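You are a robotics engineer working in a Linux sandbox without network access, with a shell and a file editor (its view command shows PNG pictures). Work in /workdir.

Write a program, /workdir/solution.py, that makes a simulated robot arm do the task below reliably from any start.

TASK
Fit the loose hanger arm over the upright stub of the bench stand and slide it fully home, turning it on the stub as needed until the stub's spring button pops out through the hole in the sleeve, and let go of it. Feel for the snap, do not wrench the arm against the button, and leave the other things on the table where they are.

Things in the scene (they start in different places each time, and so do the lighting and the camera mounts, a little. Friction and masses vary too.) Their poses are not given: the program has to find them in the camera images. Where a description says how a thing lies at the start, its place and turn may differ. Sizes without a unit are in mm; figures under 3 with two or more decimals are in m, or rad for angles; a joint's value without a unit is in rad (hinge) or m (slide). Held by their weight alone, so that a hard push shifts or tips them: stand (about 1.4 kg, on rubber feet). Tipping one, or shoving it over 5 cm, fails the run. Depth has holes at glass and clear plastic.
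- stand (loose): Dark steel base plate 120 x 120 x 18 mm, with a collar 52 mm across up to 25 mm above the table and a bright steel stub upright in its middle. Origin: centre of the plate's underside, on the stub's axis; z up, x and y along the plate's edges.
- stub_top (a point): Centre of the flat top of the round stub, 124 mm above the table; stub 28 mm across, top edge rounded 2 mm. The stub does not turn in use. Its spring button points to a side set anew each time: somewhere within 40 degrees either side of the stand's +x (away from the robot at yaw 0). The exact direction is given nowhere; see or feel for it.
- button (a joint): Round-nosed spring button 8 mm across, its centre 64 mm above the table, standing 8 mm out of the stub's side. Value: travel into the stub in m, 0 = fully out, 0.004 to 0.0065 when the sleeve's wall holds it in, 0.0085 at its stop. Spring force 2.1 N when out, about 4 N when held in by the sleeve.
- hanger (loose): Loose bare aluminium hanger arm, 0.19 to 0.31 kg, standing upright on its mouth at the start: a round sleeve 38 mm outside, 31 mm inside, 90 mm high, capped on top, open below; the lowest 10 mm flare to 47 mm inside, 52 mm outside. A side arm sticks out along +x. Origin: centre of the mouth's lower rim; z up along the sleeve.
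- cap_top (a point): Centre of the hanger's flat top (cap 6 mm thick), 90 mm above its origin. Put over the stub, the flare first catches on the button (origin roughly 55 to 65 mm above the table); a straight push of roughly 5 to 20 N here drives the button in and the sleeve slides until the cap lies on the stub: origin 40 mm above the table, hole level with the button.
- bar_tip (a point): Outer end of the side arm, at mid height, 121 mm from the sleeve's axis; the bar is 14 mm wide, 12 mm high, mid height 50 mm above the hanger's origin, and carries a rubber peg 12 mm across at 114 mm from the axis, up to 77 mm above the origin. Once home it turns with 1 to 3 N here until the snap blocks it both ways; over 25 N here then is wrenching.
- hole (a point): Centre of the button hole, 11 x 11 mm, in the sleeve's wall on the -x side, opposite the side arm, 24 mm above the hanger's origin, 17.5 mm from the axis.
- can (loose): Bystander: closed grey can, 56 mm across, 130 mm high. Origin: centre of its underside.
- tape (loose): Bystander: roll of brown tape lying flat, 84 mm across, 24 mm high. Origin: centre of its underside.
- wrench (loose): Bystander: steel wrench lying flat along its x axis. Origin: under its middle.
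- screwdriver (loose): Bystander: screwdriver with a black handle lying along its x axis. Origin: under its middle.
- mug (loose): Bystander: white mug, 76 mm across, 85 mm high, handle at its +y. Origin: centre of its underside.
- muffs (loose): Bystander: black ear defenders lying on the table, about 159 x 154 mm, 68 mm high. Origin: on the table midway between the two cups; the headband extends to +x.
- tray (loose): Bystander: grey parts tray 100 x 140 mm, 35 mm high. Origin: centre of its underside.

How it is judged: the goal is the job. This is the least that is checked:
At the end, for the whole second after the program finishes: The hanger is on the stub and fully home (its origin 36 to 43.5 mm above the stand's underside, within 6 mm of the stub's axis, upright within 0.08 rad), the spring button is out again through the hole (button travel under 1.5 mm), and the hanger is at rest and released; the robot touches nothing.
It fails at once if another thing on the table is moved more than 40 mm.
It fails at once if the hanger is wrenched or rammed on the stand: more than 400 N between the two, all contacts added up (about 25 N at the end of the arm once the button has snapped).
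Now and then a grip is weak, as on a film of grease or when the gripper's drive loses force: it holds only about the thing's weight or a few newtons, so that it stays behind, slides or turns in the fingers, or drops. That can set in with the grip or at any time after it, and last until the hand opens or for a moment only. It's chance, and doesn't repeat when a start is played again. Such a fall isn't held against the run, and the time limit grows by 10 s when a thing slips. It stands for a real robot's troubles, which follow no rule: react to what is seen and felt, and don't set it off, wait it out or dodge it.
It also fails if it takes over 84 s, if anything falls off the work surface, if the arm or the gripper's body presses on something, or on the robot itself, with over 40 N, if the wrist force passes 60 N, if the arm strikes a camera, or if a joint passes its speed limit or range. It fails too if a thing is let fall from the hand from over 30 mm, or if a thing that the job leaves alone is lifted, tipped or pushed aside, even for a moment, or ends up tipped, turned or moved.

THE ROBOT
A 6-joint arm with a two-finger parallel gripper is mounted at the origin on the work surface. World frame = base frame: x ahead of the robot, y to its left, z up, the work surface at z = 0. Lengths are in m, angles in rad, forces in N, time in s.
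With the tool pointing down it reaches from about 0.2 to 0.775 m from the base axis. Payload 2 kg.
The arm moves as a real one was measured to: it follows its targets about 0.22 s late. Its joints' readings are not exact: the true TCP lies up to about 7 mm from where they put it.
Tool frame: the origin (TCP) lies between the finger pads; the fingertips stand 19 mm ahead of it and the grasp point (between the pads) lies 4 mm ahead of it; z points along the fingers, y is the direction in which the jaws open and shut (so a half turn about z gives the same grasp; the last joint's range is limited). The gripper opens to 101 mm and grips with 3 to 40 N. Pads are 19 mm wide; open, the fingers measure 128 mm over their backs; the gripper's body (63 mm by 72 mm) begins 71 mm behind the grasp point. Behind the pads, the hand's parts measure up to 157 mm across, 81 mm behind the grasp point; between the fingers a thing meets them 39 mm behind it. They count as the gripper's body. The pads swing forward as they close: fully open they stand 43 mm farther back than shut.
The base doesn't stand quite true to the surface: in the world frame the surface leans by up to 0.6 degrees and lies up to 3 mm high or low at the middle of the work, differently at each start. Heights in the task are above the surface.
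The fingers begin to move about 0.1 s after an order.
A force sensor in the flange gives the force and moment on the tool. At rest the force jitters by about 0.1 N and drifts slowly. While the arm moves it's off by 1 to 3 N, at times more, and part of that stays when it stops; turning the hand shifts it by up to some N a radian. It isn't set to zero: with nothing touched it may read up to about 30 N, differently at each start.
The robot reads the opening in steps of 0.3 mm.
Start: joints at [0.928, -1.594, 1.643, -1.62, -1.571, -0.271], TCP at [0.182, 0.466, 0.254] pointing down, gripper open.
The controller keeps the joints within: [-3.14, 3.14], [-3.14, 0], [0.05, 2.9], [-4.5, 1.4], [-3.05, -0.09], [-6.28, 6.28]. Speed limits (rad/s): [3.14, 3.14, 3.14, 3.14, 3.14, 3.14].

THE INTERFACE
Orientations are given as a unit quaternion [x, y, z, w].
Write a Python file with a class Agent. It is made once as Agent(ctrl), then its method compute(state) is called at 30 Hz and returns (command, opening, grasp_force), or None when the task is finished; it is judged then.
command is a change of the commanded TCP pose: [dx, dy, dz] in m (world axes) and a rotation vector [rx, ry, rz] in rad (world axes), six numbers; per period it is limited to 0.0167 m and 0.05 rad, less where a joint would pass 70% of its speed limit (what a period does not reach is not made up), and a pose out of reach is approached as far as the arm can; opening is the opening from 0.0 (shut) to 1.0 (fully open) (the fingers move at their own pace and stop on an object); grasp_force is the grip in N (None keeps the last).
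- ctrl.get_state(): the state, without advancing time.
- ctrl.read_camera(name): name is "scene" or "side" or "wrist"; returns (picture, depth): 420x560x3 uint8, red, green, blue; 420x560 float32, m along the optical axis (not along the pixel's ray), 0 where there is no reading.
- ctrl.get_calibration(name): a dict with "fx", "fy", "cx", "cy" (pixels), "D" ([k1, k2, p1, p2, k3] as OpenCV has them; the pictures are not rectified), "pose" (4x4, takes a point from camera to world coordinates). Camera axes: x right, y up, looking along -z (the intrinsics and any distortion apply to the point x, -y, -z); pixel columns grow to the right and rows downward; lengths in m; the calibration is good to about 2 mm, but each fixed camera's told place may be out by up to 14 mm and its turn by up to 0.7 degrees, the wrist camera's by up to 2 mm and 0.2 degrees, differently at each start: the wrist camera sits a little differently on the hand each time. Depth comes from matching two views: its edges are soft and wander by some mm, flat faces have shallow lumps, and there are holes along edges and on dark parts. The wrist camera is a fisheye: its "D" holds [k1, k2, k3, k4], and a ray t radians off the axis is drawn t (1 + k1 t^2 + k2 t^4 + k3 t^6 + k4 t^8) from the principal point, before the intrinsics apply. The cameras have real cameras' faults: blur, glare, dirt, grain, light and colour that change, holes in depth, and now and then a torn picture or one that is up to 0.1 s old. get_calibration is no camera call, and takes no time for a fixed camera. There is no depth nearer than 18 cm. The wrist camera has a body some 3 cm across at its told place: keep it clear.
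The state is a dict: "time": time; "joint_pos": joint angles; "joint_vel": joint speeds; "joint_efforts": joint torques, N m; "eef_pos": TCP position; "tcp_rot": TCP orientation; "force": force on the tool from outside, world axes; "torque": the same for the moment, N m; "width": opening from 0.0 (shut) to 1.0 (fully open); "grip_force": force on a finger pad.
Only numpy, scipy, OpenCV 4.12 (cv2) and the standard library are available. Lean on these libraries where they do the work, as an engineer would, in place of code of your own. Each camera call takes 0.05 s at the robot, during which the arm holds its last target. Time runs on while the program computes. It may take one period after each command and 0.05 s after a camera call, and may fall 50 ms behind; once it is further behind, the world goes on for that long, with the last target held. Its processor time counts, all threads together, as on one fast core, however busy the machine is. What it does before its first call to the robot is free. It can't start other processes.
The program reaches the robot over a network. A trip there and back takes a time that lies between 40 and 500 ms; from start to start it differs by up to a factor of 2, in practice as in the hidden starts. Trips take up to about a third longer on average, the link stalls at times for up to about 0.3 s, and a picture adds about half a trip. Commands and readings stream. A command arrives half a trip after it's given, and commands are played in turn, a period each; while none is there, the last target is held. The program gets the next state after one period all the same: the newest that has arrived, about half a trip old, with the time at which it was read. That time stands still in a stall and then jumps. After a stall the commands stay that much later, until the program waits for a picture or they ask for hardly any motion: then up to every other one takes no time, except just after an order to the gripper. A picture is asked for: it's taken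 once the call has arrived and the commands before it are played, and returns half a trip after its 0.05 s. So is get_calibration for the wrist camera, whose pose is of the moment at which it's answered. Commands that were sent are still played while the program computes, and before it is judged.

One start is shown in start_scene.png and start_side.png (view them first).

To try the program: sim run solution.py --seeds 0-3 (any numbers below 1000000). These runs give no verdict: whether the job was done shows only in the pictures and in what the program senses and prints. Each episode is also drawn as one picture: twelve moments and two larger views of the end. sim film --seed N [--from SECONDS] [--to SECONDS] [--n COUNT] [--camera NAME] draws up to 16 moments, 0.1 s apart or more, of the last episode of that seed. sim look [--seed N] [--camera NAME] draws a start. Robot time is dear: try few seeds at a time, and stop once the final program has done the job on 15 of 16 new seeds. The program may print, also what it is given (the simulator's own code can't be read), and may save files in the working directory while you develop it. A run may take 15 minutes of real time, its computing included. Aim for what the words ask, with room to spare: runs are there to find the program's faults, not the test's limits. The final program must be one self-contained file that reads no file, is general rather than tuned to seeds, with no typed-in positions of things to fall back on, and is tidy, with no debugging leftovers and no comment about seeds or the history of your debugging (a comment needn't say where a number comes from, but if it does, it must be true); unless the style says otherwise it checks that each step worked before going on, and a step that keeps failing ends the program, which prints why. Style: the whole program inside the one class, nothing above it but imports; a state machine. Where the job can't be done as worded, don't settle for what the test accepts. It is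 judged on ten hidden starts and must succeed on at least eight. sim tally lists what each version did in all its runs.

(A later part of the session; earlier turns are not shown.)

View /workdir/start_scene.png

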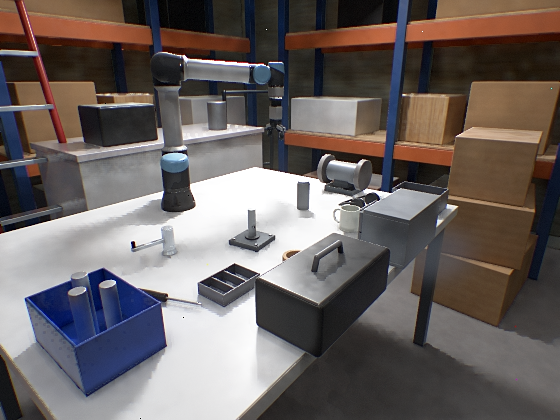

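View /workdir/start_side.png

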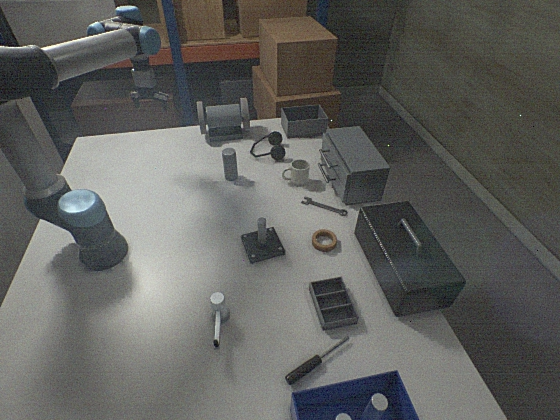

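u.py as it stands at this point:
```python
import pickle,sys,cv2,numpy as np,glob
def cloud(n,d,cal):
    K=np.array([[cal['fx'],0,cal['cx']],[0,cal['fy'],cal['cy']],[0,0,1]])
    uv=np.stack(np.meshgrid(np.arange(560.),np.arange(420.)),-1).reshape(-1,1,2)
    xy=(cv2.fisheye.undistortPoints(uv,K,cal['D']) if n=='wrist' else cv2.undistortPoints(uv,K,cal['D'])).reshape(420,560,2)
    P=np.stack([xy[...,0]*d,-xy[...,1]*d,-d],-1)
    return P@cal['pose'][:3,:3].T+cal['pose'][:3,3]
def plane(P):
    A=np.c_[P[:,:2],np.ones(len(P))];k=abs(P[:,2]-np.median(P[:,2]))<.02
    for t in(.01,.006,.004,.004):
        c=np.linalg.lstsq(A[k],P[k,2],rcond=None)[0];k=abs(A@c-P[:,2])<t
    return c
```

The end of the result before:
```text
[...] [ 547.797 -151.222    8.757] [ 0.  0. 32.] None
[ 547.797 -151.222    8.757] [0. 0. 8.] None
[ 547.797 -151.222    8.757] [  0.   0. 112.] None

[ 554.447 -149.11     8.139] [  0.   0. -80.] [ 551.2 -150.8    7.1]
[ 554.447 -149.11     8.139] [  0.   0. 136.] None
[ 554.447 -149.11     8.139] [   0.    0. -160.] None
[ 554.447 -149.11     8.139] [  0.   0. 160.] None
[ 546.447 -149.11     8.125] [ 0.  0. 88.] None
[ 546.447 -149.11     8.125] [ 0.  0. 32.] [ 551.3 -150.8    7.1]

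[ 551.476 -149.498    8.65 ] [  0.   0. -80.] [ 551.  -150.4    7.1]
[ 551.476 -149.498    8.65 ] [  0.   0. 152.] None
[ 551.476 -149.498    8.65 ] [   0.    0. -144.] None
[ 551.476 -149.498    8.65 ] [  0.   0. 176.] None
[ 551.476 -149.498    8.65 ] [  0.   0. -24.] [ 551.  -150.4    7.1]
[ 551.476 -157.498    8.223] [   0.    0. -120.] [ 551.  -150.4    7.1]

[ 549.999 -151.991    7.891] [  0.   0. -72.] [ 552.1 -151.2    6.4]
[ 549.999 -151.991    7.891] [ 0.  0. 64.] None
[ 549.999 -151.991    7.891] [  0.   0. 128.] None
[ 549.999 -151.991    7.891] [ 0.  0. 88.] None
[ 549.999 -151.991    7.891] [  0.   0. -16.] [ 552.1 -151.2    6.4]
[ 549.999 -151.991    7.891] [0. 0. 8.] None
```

```bash
cd /workdir; cat > lg.py <<'E'
from u import *
np.set_printoptions(suppress=True,precision=1,linewidth=170,floatmode='fixed')
rec,log=pickle.load(open(sys.argv[1],'rb'))
tags=sys.argv[3:] or ['insert','check_home','lock','release']
for e in [e for e in log if e['tag'] in tags][::int(sys.argv[2])]:
    print(f"{e['time']:.2f}",e['tag'][:4],e.get('cmd'),e.get('act'),'F',e['w'][:3],'T',e['w'][3:]*100,f"{e['width']*101:.1f} {e['grip_force']:.0f}")
E
cat > go.sh <<'E'
cat solution.py hook.py $2 > dev.py; sim run dev.py --seeds $1
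E
sh go.sh 0
```

```text
seed 0: stopped at 94.01 s: out of time (94.01 s, 0.11 s of it while the program computed)
  peaks (forces smoothed over 0.04 s; joint_speed as a share of its limit): {'wrist_N': 19.29, 'joint_speed': 0.49}
  printed:
      3.1 s  stand at [0.595 0.041], button at 24 deg
      5.0 s  hanger at [ 0.551 -0.151  0.007], tilted 2 deg
          held True [ 0.   0.7 77. ] [179.3  -1.5  89.9] on stand [-20.3  43.5 154.6]
          held True [ 0.2  0.6 77. ] [179.4  -1.5  89.8] on stand [ 1.1  0.1 40. ]
          held True [ 0.9  0.8 77.2] [179.9  -1.3  89.9] on stand [ 1.9 -2.4 39.8]
          held True [-0.9  0.7 77.1] [178.6  -1.3  90. ] on stand [ 0.8  1.3 40. ]
          held True [-0.2  0.6 77. ] [179.2  -1.5  89.8] on stand [ 0.9 -1.1 40. ]
          held True [ 1.1  0.8 77.2] [180.   -1.3  89.8] on stand [ 0.  -1.8 39.8]
          held True [-0.2  0.7 77.1] [179.1  -1.4  90. ] on stand [ 0.7 -1.8 39.9]
          held True [ 0.9  0.7 77.1] [180.   -1.5  89.8] on stand [-0.1 -2.3 40. ]
     67.8 s  no snap within the button's range
     70.8 s  hanger at [0.594 0.041 0.05 ], tilted 2 deg
          held True [-0.5  2.  69.9] [180.   -0.5  90. ] on stand [ 1.1 -3.3 39.9]
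    survey@0.0 inspect_stand@0.3 find_hanger@3.1 grasp@5.0 lift@9.0 align@10.0 insert@14.0 check_home@22.7 lock@23.5 let_go@67.8 find_hanger@69.5 grasp@70.8 insert@74.4 check_home@77.9 lock@78.7
    data/r2579.pkl
          held True [ 1.1  2.2 69.8] [-179.    -0.5   96.8] on stand [ 1.9 -4.6 40. ]
     82.4 s  the hanger slips in the fingers
     85.5 s  hanger at [0.594 0.041 0.05 ], tilted 3 deg
          held True [-1.5  3.7 78.1] [179.8   0.6  91. ] on stand [-0.5 -3.7 39.9]
seed 0 drawn, picture: /workdir/pics/film_11_0.png
1 run
```

```bash
cd /workdir; python3 lg.py data/r2579.pkl 8 | head -150
```

View /workdir/pics/film_11_0.png

```text
14.03 inse [ -0.0  -0.0 135.4   0.0] [ -0.2   0.1 135.7  -0.0] F [-0.0  0.1  0.1] T [0.3 0.2 0.2] 37.1 38
14.29 inse [  0.0   0.0 130.6   0.0] [ -0.2  -0.0 135.1  -0.0] F [-0.0  0.2  0.0] T [2.3 0.9 0.2] 37.1 38
14.56 inse [  0.0   0.0 125.8   0.0] [ -0.2  -0.0 131.3  -0.0] F [ 0.1 -0.3  0.2] T [-0.4  0.1 -0.1] 37.1 38
14.82 inse [  0.0   0.0 121.0   0.0] [ -0.2  -0.0 126.6   0.0] F [ 0.0 -0.2  0.1] T [ 0.5 -0.7  0.5] 37.1 38
15.09 inse [  0.0   0.0 116.2   0.0] [ -0.2  -0.0 121.8  -0.0] F [-0.2  0.0  0.3] T [-0.3  0.4 -0.9] 37.1 38
15.36 inse [  0.0   0.0 111.5   0.0] [ -0.2  -0.0 117.0  -0.0] F [ 0.1 -0.4 -0.2] T [ 0.7  1.7 -0.2] 37.1 38
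15.62 inse [  0.0   0.0 106.2   0.0] [ -0.2  -0.0 112.2  -0.0] F [ 0.6 -0.4  0.1] T [-0.4 -1.3 -0.6] 37.1 38
15.89 inse [ 0.0  0.0 98.3  0.0] [ -0.2  -0.0 107.0  -0.0] F [ 0.2 -0.0 -0.1] T [0.4 0.6 0.4] 37.1 38
16.16 inse [ 0.0  0.0 89.0  0.0] [-0.2 -0.0 99.7 -0.0] F [ 0.2 -0.1 -0.1] T [-0.2  1.5  0.9] 37.1 38
16.40 inse [ 0.0  0.0 79.6  0.0] [-0.2 -0.0 91.5 -0.0] F [-0.5 -0.7  0.1] T [-1.6  2.0 -0.7] 37.1 38
16.69 inse [ 0.0  0.0 71.2  0.0] [-0.2 -0.0 82.5 -0.0] F [-0.3  0.1  0.1] T [ 0.1  0.7 -0.8] 37.1 38
16.96 inse [ 0.0  0.0 66.6  0.0] [-0.2 -0.0 74.3 -0.0] F [ 0.3 -0.7 -0.2] T [-1.5  0.5 -0.9] 37.1 38
17.23 inse [ 0.0  0.0 63.9  0.0] [-0.2 -0.0 68.3 -0.0] F [ 0.2 -0.4 -0.1] T [0.2 0.2 0.3] 37.1 38
17.49 inse [ 0.0  0.0 61.2  0.0] [-0.2 -0.0 64.8 -0.0] F [ 0.0 -0.6 -0.3] T [-2.5 -0.1 -0.5] 37.1 38
17.76 inse [ 0.0  0.0 58.6  0.0] [ 0.3  0.1 62.5  0.0] F [1.6 0.2 2.1] T [ 11.1 -80.8   0.6] 37.1 38
18.02 inse [ 0.0  0.0 56.2  0.0] [ 0.5  0.2 60.0  0.0] F [2.8 0.3 3.2] T [  12.7 -104.5   -0.1] 37.1 38
18.29 inse [ 0.2  0.1 53.8  0.0] [ 0.6  0.2 57.6  0.0] F [3.5 0.0 3.7] T [  13.7 -127.5    1.9] 37.1 38
18.56 inse [ 0.3  0.1 51.5  0.0] [ 0.7  0.3 55.1  0.0] F [ 3.6 -0.1  2.7] T [  11.8 -143.4    0.7] 37.1 38
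18.82 inse [ 0.5  0.2 48.9  0.0] [ 0.7  0.3 52.6  0.0] F [4.0 0.5 0.8] T [  19.3 -145.4    1.5] 37.1 38
19.09 inse [ 0.7  0.3 46.3  0.0] [ 0.9  0.4 50.1  0.0] F [ 4.0 -0.1  0.7] T [  18.0 -144.7    0.0] 37.1 38
19.36 inse [ 0.9  0.3 44.0  0.0] [ 1.0  0.4 47.5  0.0] F [3.4 0.0 0.2] T [  12.9 -131.4    0.2] 37.1 38
19.62 inse [ 1.1  0.4 42.4  0.0] [ 1.1  0.4 44.9 -0.0] F [ 3.5  0.4 -0.4] T [   7.8 -116.0    1.4] 37.1 38
19.89 inse [ 1.1  0.4 41.3  0.0] [ 0.3  0.2 42.3 -0.0] F [-0.9 -0.3 -4.2] T [-1.4 34.3  0.6] 37.1 39
20.16 inse [ 1.1  0.4 40.4  0.0] [ 0.9  0.4 41.5 -0.0] F [ 0.2 -0.0  0.2] T [0.2 1.0 0.5] 37.1 40
20.43 inse [ 1.1  0.4 39.6  0.0] [ 0.9  0.4 40.5 -0.0] F [ 0.2 -0.3  0.0] T [-0.4 -0.4  0.4] 37.1 40
20.69 inse [ 1.1  0.4 38.9  0.0] [ 1.2  0.4 40.1  0.0] F [-0.4 -0.2  4.9] T [-3.8 27.9 -1.0] 37.1 40
20.96 inse [ 1.1  0.4 38.4  0.0] [ 1.4  0.4 39.9  0.0] F [-3.9  0.1 12.9] T [ -4.2 132.9  -4.0] 37.1 41
21.23 inse [ 0.9  0.3 38.6  0.0] [ 1.5  0.4 39.7  0.0] F [-6.5  0.2 19.5] T [ -2.0 222.7  -5.7] 37.1 42
21.49 inse [ 0.5  0.3 39.0  0.0] [ 1.5  0.4 39.8  0.0] F [-5.3  0.5 18.0] T [ -4.1 180.3  -5.0] 37.1 42
21.76 inse [ 0.4  0.2 39.3  0.0] [ 1.3  0.3 39.9  0.0] F [-0.3 -0.0 11.9] T [-14.5  23.0  -0.9] 37.1 41
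22.02 inse [ 0.4  0.2 39.5  0.0] [ 1.1  0.3 39.9 -0.0] F [ 1.9 -0.3  8.3] T [-16.2 -44.4   1.0] 37.1 41
22.29 inse [ 0.4  0.2 39.6  0.0] [ 1.0  0.3 40.0 -0.0] F [ 1.6 -0.3  7.0] T [-15.9 -38.8   2.4] 37.1 41
22.56 inse [ 0.4  0.2 39.6  0.0] [ 0.9  0.3 40.0 -0.0] F [ 1.5 -0.3  6.4] T [-15.5 -36.4   1.4] 37.1 41
23.06 chec [ 0.6  0.1 39.6  0.1] [ 1.1  0.1 40.0  0.1] F [ 1.5 -0.2  6.1] T [-14.2 -37.4   2.0] 37.1 40
23.32 chec [ 0.6  0.1 39.6  0.1] [ 1.1  0.1 40.0  0.1] F [ 1.5 -0.1  6.0] T [-14.1 -36.8   1.6] 37.1 40
23.59 lock [ 0.6  0.1 39.6  0.8] [ 1.1  0.1 40.0  0.1] F [ 1.6 -0.3  6.1] T [-15.1 -36.3   1.6] 37.1 40
23.86 lock [ 0.6  0.1 39.6  2.4] [ 1.0  0.1 40.0  0.7] F [ 0.7 -0.3  6.7] T [-16.9  -4.1  -0.0] 37.1 40
24.12 lock [ 0.6  0.1 39.6  3.9] [ 0.9  0.0 40.0  2.0] F [ 0.1 -0.8  6.5] T [-28.6  14.5  -1.6] 37.1 41
24.39 lock [ 0.6  0.1 39.6  5.4] [ 0.9 -0.0 40.0  3.6] F [-0.0 -1.1  7.0] T [-38.3  16.4  -1.1] 37.1 41
24.66 lock [ 0.6  0.1 39.6  7.0] [ 1.0 -0.1 40.0  5.1] F [ 0.2 -1.2  7.0] T [-60.4  12.7  -2.8] 37.1 41
24.93 lock [ 0.6  0.1 39.6  8.5] [ 1.0 -0.3 40.0  6.6] F [ 0.3 -2.2  6.3] T [-94.2   6.5  -3.5] 37.1 41
25.19 lock [ 0.7 -0.0 39.6 10.0] [ 1.1 -0.4 40.0  8.1] F [ 1.0 -3.7  6.1] T [-132.3   -1.6   -3.9] 37.1 40
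25.46 lock [ 0.8 -0.2 39.6 11.5] [ 1.2 -0.7 40.0  9.6] F [ 1.1 -4.1  5.9] T [-161.7   -4.3   -6.2] 37.1 40
25.73 lock [ 0.9 -0.4 39.6 13.1] [ 1.4 -1.0 40.0 11.2] F [ 1.0 -4.7  6.8] T [-182.8   -4.5   -6.7] 37.1 40
25.99 lock [ 1.1 -0.7 39.6 14.0] [ 1.5 -1.3 40.0 12.7] F [ 1.1 -5.5  7.0] T [-203.7    7.6  -11.6] 37.1 40
26.26 lock [ 1.3 -1.1 39.6 14.0] [ 1.6 -1.6 40.0 13.8] F [ 0.4 -5.1  7.2] T [-199.0   38.9  -19.4] 37.1 40
26.75 lock [ 1.6 -1.9 39.4 13.5] [ 1.9 -2.4 39.8 13.9] F [-0.3 -3.5  7.5] T [-146.7   60.5  -19.8] 37.1 40
26.92 lock [ 1.6 -2.0 39.4 12.0] [ 1.9 -2.4 39.8 13.8] F [-0.6 -3.2  7.5] T [-135.7   65.5  -17.4] 37.1 40
27.28 lock [ 1.6 -2.1 39.4 10.5] [ 1.9 -2.5 39.8 12.8] F [-0.7 -2.6  7.4] T [-113.2   72.5   -7.0] 37.1 41
27.55 lock [ 1.6 -2.1 39.4  8.9] [ 1.9 -2.4 39.8 11.7] F [-0.4 -1.3  7.5] T [-81.6  50.4  -5.1] 37.1 41
27.82 lock [ 1.6 -2.1 39.4  7.4] [ 1.9 -2.3 39.8 10.3] F [-0.3 -0.5  7.2] T [-41.9  35.3  -2.9] 37.1 41
28.08 lock [ 1.6 -2.1 39.4  5.9] [ 1.9 -2.1 39.8  8.7] F [0.1 0.2 7.3] T [-8.5 27.8 -0.4] 37.1 41
28.35 lock [ 1.6 -2.1 39.4  4.3] [ 1.9 -2.0 39.8  7.2] F [-0.1  1.0  7.0] T [15.6 23.3  0.7] 37.1 41
28.62 lock [ 1.6 -2.1 39.4  2.8] [ 1.8 -1.9 39.8  5.7] F [0.3 1.2 6.9] T [27.5 22.5  1.2] 37.1 41
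28.88 lock [ 1.6 -2.1 39.4  1.3] [ 1.8 -1.9 39.8  4.2] F [-0.6  1.4  7.2] T [33.9 30.3  0.9] 37.1 41
29.15 lock [ 1.6 -2.1 39.4 -0.2] [ 1.8 -1.9 39.8  2.6] F [-0.5  1.2  7.5] T [37.9 37.7 -0.8] 37.1 41
29.42 lock [ 1.6 -2.1 39.4 -1.8] [ 1.7 -1.9 39.8  1.1] F [-1.1  1.3  7.6] T [43.5 44.6  0.3] 37.1 41
29.68 lock [ 1.6 -2.1 39.4 -3.3] [ 1.7 -1.8 39.8 -0.4] F [-1.5  1.8  7.0] T [47.6 51.5 -0.4] 37.1 41
29.95 lock [ 1.5 -2.1 39.4 -4.8] [ 1.7 -1.8 39.8 -1.9] F [-1.9  2.2  7.5] T [55.2 57.5  1.0] 37.1 41
30.15 lock [ 1.5 -2.0 39.4 -6.3] [ 1.7 -1.8 39.8 -3.1] F [-2.1  1.7  8.1] T [54.1 57.3 -0.2] 37.1 41
30.48 lock [ 1.4 -2.0 39.4 -7.9] [ 1.6 -1.7 39.8 -5.0] F [-1.6  1.8  7.6] T [56.4 50.9  0.3] 37.1 41
30.75 lock [ 1.4 -2.0 39.4 -9.4] [ 1.6 -1.6 39.8 -6.5] F [-2.0  2.4  7.8] T [68.9 41.1  1.3] 37.1 41
31.02 lock [  1.3  -1.9  39.4 -10.9] [ 1.6 -1.5 39.8 -8.0] F [-1.5  2.4  8.1] T [89.6 33.6  2.7] 37.1 41
31.28 lock [  1.2  -1.8  39.4 -12.5] [ 1.5 -1.4 39.9 -9.6] F [-0.8  3.3  7.6] T [113.6  25.6   5.1] 37.1 41
31.55 lock [  1.2  -1.7  39.4 -14.0] [  1.5  -1.2  39.9 -11.1] F [-1.4  3.7  8.6] T [142.3  26.8   7.3] 37.1 41
31.82 lock [  1.0  -1.5  39.4 -14.0] [  1.3  -1.0  39.9 -12.6] F [-1.4  4.6  9.0] T [171.4  36.0   8.0] 37.1 41
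32.08 lock [  0.9  -1.3  39.4 -14.0] [  1.2  -0.7  39.9 -13.7] F [-1.7  4.7  9.2] T [178.1  39.7   8.7] 37.1 41
32.59 lock [  0.6   0.6  39.5 -13.7] [  0.8   1.3  40.0 -14.0] F [-1.6  3.7  8.8] T [151.4  28.8   9.6] 37.1 41
32.86 lock [  0.4   0.7  39.5 -12.2] [  0.7   1.3  40.0 -13.7] F [-2.1  3.4  9.0] T [136.8  37.4   5.8] 37.1 41
33.12 lock [  0.3   0.8  39.5 -10.6] [  0.6   1.2  39.9 -12.4] F [-1.9  3.0  8.3] T [102.5  30.3   3.7] 37.1 41
33.39 lock [ 0.3  0.9 39.5 -9.1] [  0.5   1.2  39.9 -11.0] F [-1.5  1.6  8.0] T [55.1 26.0  0.9] 37.1 41
33.66 lock [ 0.3  0.9 39.5 -7.6] [ 0.5  1.0 39.9 -9.4] F [-1.5  0.6  7.2] T [18.5 30.1 -0.2] 37.1 41
33.92 lock [ 0.3  0.9 39.5 -6.0] [ 0.5  0.9 39.9 -7.9] F [-1.4 -0.7  7.7] T [-11.9  31.1  -1.0] 37.1 41
34.19 lock [ 0.3  0.9 39.5 -4.5] [ 0.6  0.8 39.9 -6.4] F [-1.4 -1.1  7.2] T [-26.6  28.9  -2.1] 37.1 41
34.46 lock [ 0.3  0.9 39.5 -3.0] [ 0.6  0.8 39.9 -4.9] F [-1.0 -1.3  7.1] T [-31.4  26.7  -1.1] 37.1 41
34.73 lock [ 0.3  0.9 39.5 -1.5] [ 0.6  0.8 39.9 -3.3] F [-0.9 -0.9  7.6] T [-31.2  25.1  -1.1] 37.1 41
34.99 lock [ 0.3  0.9 39.5  0.1] [ 0.6  0.8 39.9 -1.8] F [-0.5 -1.2  6.7] T [-31.3  22.9  -2.2] 37.1 41
35.26 lock [ 0.3  0.9 39.5  1.6] [ 0.6  0.8 39.9 -0.3] F [-0.6 -1.3  7.1] T [-34.3  21.8  -1.5] 37.1 41
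35.52 lock [ 0.3  0.9 39.5  3.1] [ 0.6  0.8 39.9  1.3] F [-0.4 -1.4  7.1] T [-34.3  22.0  -1.5] 37.1 41
35.79 lock [ 0.3  0.9 39.5  4.7] [ 0.6  0.8 39.9  2.8] F [-0.1 -0.8  7.0] T [-33.5  20.8  -1.4] 37.1 41
36.06 lock [ 0.3  0.9 39.5  6.2] [ 0.6  0.7 39.9  4.3] F [-0.0 -1.3  7.6] T [-42.6  18.8  -2.7] 37.1 41
36.33 lock [ 0.3  0.9 39.5  7.7] [ 0.6  0.6 39.9  5.8] F [ 0.3 -1.7  6.4] T [-66.0  14.6  -2.9] 37.1 41
36.59 lock [ 0.3  0.8 39.5  9.2] [ 0.7  0.5 39.9  7.4] F [ 0.7 -2.6  6.5] T [-103.3    6.9   -3.6] 37.1 41
36.86 lock [ 0.3  0.7 39.5 10.8] [ 0.8  0.3 39.9  8.9] F [ 1.0 -3.7  6.5] T [-138.7   -0.1   -5.8] 37.1 40
37.12 lock [ 0.5  0.5 39.5 12.3] [ 0.9  0.0 39.9 10.4] F [ 1.0 -4.5  6.6] T [-168.6    9.0   -7.3] 37.1 40
37.39 lock [ 0.6  0.3 39.5 13.8] [ 0.9 -0.2 39.9 11.9] F [ 0.2 -5.0  7.4] T [-184.1   48.6  -12.6] 37.1 40
37.66 lock [ 0.7 -0.1 39.5 15.3] [ 1.0 -0.6 39.9 13.4] F [-1.3 -5.3  8.0] T [-194.5   90.0  -22.5] 37.1 41
37.92 lock [ 0.7 -0.4 39.5 16.9] [ 1.0 -0.9 39.9 15.0] F [-1.6 -4.6  8.8] T [-187.4  113.3  -35.0] 37.1 41
38.19 lock [ 0.6 -0.7 39.5 18.4] [ 0.9 -1.2 39.9 16.5] F [-2.0 -4.3  9.0] T [-179.2  132.8  -51.7] 37.1 41
38.46 lock [ 0.6 -0.9 39.5 17.6] [ 0.9 -1.5 39.9 18.0] F [-1.8 -3.6  9.3] T [-168.9  135.3  -71.3] 37.1 41
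38.73 lock [ 0.6 -1.0 39.5 16.1] [ 0.8 -1.5 39.9 17.7] F [-1.6 -2.3  8.7] T [-134.1  126.2  -59.3] 37.1 41
38.99 lock [ 0.5 -1.1 39.5 14.6] [ 0.6 -1.6 39.9 16.4] F [-2.5 -1.7  9.5] T [-116.6  155.9  -30.3] 37.1 41
39.26 lock [ 0.5 -1.2 39.5 13.1] [ 0.7 -1.5 39.9 14.9] F [-2.2 -1.0  8.3] T [-81.2 110.4 -18.5] 37.1 41
39.52 lock [ 0.5 -1.2 39.5 11.5] [ 0.6 -1.5 39.9 13.4] F [-1.8 -1.0  8.4] T [-67.9 104.6  -8.3] 37.1 41
39.79 lock [ 0.5 -1.2 39.5 10.0] [ 0.7 -1.4 39.9 11.9] F [-1.0 -0.6  7.9] T [-41.4  62.0  -4.3] 37.1 41
40.06 lock [ 0.5 -1.2 39.5  8.5] [ 0.7 -1.2 39.9 10.3] F [-0.0  0.6  6.8] T [-9.8 31.8 -2.0] 37.1 41
40.33 lock [ 0.5 -1.2 39.5  6.9] [ 0.7 -1.0 39.9  8.8] F [0.6 1.1 6.7] T [16.4 10.1  0.3] 37.1 41
40.59 lock [ 0.5 -1.2 39.5  5.4] [ 0.8 -1.0 39.9  7.3] F [1.0 1.5 6.8] T [32.6  1.0  0.8] 37.1 41
40.86 lock [ 0.5 -1.2 39.5  3.9] [ 0.7 -0.9 39.9  5.8] F [0.3 1.8 6.9] T [37.5  3.3 -0.2] 37.1 41
41.12 lock [ 0.5 -1.2 39.5  2.4] [ 0.7 -0.9 39.9  4.2] F [0.1 1.7 7.2] T [42.7  7.2  0.8] 37.1 41
41.39 lock [ 0.5 -1.2 39.5  0.8] [ 0.7 -0.9 39.9  2.7] F [0.3 1.8 6.8] T [48.9 11.3  0.7] 37.1 41
41.66 lock [ 0.5 -1.2 39.5 -0.7] [ 0.7 -0.9 39.9  1.2] F [-0.1  2.2  6.8] T [56.4 15.5  0.1] 37.1 41
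41.92 lock [ 0.5 -1.2 39.5 -2.2] [ 0.7 -0.8 39.9 -0.3] F [-0.5  2.0  7.2] T [60.2 19.0  0.4] 37.1 41
42.19 lock [ 0.5 -1.2 39.5 -3.8] [ 0.6 -0.8 39.9 -1.9] F [-0.3  2.1  6.9] T [66.0 21.7  1.4] 37.1 41
42.46 lock [ 0.4 -1.1 39.5 -5.3] [ 0.6 -0.7 39.9 -3.4] F [-0.8  2.1  7.1] T [72.9 22.9  0.3] 37.1 41
42.73 lock [ 0.4 -1.1 39.5 -6.8] [ 0.6 -0.7 39.9 -4.9] F [-0.5  2.7  7.5] T [85.2 19.9  1.5] 37.1 41
42.99 lock [ 0.4 -1.0 39.5 -6.9] [ 0.6 -0.6 39.9 -6.4] F [-0.6  3.0  7.5] T [99.5 18.0  3.0] 37.1 41
43.26 lock [ 0.3 -0.9 39.5 -6.9] [ 0.6 -0.5 39.9 -6.9] F [-0.6  2.6  7.7] T [93.5 12.5  3.9] 37.1 41
43.76 lock [ 0.6 -1.5 39.6 -7.9] [ 0.8 -1.1 40.0 -6.8] F [-0.6  2.7  7.6] T [95.5 10.2  4.9] 37.1 41
44.02 lock [ 0.6 -1.5 39.6 -9.4] [ 0.8 -1.0 40.0 -7.6] F [-0.2  2.3  7.6] T [94.9  9.7  3.7] 37.1 41
44.29 lock [  0.6  -1.4  39.6 -11.0] [ 0.8 -0.9 40.0 -8.6] F [-0.6  2.9  7.7] T [111.6  16.7   6.5] 37.1 41
44.56 lock [  0.5  -1.3  39.6 -12.5] [  0.7  -0.7  40.0 -10.0] F [-1.1  3.9  8.2] T [145.8  26.0   6.9] 37.1 41
44.83 lock [  0.3  -1.1  39.6 -14.0] [  0.6  -0.5  40.1 -11.5] F [-1.6  4.6  8.5] T [172.5  30.6   7.7] 37.1 41
45.09 lock [  0.2  -0.8  39.6 -15.5] [  0.5  -0.2  40.1 -13.0] F [-1.9  4.5  9.3] T [193.8  40.7   9.1] 37.1 41
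45.35 lock [ -0.1  -0.5  39.6 -17.1] [  0.3   0.1  40.1 -14.5] F [-2.1  5.4  9.5] T [212.4  46.4  10.9] 37.1 41
45.62 lock [ -0.3  -0.2  39.6 -18.6] [  0.1   0.4  40.1 -16.1] F [-1.9  5.6  9.2] T [218.4  33.3  18.4] 37.1 41
45.89 lock [ -0.5   0.2  39.6 -20.1] [ -0.0   0.8  40.1 -17.6] F [-1.4  6.0  8.3] T [220.6   2.9  32.5] 37.1 41
46.16 lock [ -0.7   0.6  39.6 -21.7] [ -0.2   1.2  40.1 -19.1] F [-0.7  5.9  7.4] T [217.0 -38.1  49.4] 37.1 41
46.42 lock [ -0.8   0.8  39.6 -23.2] [ -0.3   1.1  40.0 -20.6] F [-0.6  3.2  5.9] T [107.1 -52.3  54.9] 37.1 41
46.69 lock [ -0.8   0.8  39.6 -21.7] [ -0.3   1.0  40.0 -22.2] F [-0.9  0.9  6.0] T [ 35.4 -45.7  60.7] 37.1 41
46.96 lock [ -0.8   0.8  39.6 -20.1] [ -0.4   1.0  40.0 -22.3] F [-1.3  0.1  6.1] T [  9.3 -31.7  53.1] 37.1 41
47.23 lock [ -0.8   0.8  39.6 -18.6] [ -0.5   0.9  40.0 -21.0] F [-2.4 -0.1  6.8] T [-5.3 19.9 29.0] 37.1 41
47.49 lock [ -0.9   0.8  39.6 -17.1] [ -0.5   0.8  40.0 -19.5] F [-2.8 -0.8  7.2] T [-17.9  33.0  16.1] 37.1 41
47.76 lock [ -0.9   0.8  39.6 -15.5] [ -0.5   0.7  40.0 -18.0] F [-2.5 -1.0  6.9] T [-30.3  29.1   5.7] 37.1 41
48.02 lock [ -0.9   0.7  39.6 -14.0] [ -0.5   0.7  40.0 -16.5] F [-1.4 -1.2  6.9] T [-43.1  16.6   1.7] 37.1 41
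48.29 lock [ -1.0   0.7  39.6 -12.5] [ -0.6   0.6  40.0 -15.0] F [-1.9 -2.0  6.9] T [-55.9  22.4  -0.0] 37.1 41
48.56 lock [ -1.0   0.6  39.6 -11.0] [ -0.6   0.5  40.0 -13.5] F [-1.9 -2.0  6.9] T [-58.9  22.7  -0.0] 37.1 41
48.83 lock [-1.0  0.6 39.6 -9.4] [ -0.6   0.5  40.0 -11.9] F [-1.6 -1.7  6.6] T [-59.4  18.3  -0.9] 37.1 41
49.09 lock [-1.0  0.6 39.6 -7.9] [ -0.6   0.4  40.0 -10.4] F [-1.3 -2.2  7.0] T [-60.2  16.4  -1.5] 37.1 41
49.36 lock [-1.0  0.5 39.6 -6.4] [-0.6  0.3 40.0 -8.9] F [-1.1 -1.7  7.1] T [-63.7  16.7  -1.3] 37.1 41
49.62 lock [-1.0  0.5 39.6 -4.8] [-0.6  0.3 40.0 -7.3] F [-1.0 -1.8  6.6] T [-65.3  18.7  -0.4] 37.1 41
49.89 lock [-1.0  0.5 39.6 -3.3] [-0.6  0.3 40.0 -5.8] F [-0.8 -2.3  6.8] T [-71.2  17.7  -0.4] 37.1 41
50.16 lock [-1.0  0.5 39.6 -1.8] [-0.6  0.2 40.0 -4.3] F [-0.6 -2.2  6.6] T [-74.6  17.3  -0.9] 37.1 41
50.42 lock [-1.0  0.4 39.6 -0.3] [-0.6  0.2 40.0 -2.8] F [-0.5 -2.3  6.5] T [-77.1  16.1  -0.3] 37.1 41
50.69 lock [-1.0  0.4 39.6  1.3] [-0.6  0.1 40.0 -1.2] F [-0.3 -2.3  6.5] T [-86.7  15.9  -3.0] 37.1 41
50.96 lock [-1.0  0.3 39.6  2.8] [-0.6 -0.0 40.0  0.3] F [-0.4 -3.4  6.4] T [-113.7   12.3   -3.4] 37.1 41
51.23 lock [-1.0  0.1 39.6  3.2] [-0.5 -0.2 40.0  1.8] F [ 0.3 -4.1  6.4] T [-144.8    7.3   -4.6] 37.1 40
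51.49 lock [-0.9 -0.1 39.6  3.2] [-0.4 -0.5 40.0  2.9] F [ 0.5 -4.0  6.1] T [-156.8    6.0   -6.4] 37.1 40
52.00 lock [-0.5 -1.3 39.4  3.6] [ 0.0 -1.8 39.8  3.1] F [ 0.6 -3.6  6.5] T [-139.8    6.6   -5.7] 37.1 40
52.27 lock [-0.4 -1.4 39.4  5.1] [ 0.1 -1.9 39.8  3.5] F [ 0.4 -3.9  6.2] T [-148.6    8.2   -7.1] 37.1 40
52.53 lock [-0.3 -1.7 39.4  6.6] [ 0.2 -2.1 39.8  4.7] F [ 0.6 -5.0  6.3] T [-169.9    6.4   -6.6] 37.1 40
52.80 lock [-0.1 -2.0 39.4  8.1] [ 0.4 -2.5 39.8  6.2] F [ 1.1 -4.9  6.0] T [-189.6    5.1   -7.9] 37.1 40
53.07 lock [ 0.1 -2.3 39.4  9.7] [ 0.5 -2.8 39.8  7.8] F [ 0.9 -5.4  6.7] T [-208.8    7.3   -9.6] 37.1 40
53.33 lock [ 0.2 -2.7 39.4 11.2] [ 0.7 -3.2 39.9  9.3] F [ 1.0 -5.7  6.8] T [-223.0   12.5   -9.0] 37.1 40
53.60 lock [ 0.4 -3.1 39.4 12.7] [ 0.9 -3.6 39.9 10.8] F [ 1.0 -6.0  6.4] T [-232.2    8.4   -9.7] 37.1 40
53.87 lock [ 0.6 -3.4 39.4 14.2] [ 1.1 -4.0 39.8 12.3] F [ 0.9 -6.3  6.3] T [-227.4    7.1  -22.8] 37.1 40
54.13 lock [ 0.8 -3.8 39.4 15.8] [ 1.2 -4.3 39.8 13.9] F [ 1.5 -5.5  6.5] T [-204.5    4.6  -39.6] 37.1 40
54.40 lock [ 1.0 -4.0 39.4 16.5] [ 1.3 -4.5 39.8 15.4] F [ 1.1 -3.3  7.0] T [-158.2   14.7  -63.1] 37.1 40
54.67 lock [ 1.0 -4.1 39.4 15.0] [ 1.4 -4.3 39.8 16.3] F [ 1.0 -0.8  6.9] T [-72.3  13.4 -63.2] 37.1 40
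54.93 lock [ 1.0 -4.1 39.4 13.5] [ 1.2 -4.3 39.8 15.3] F [-0.5 -0.3  7.7] T [-56.9  63.2 -35.4] 37.1 41
```

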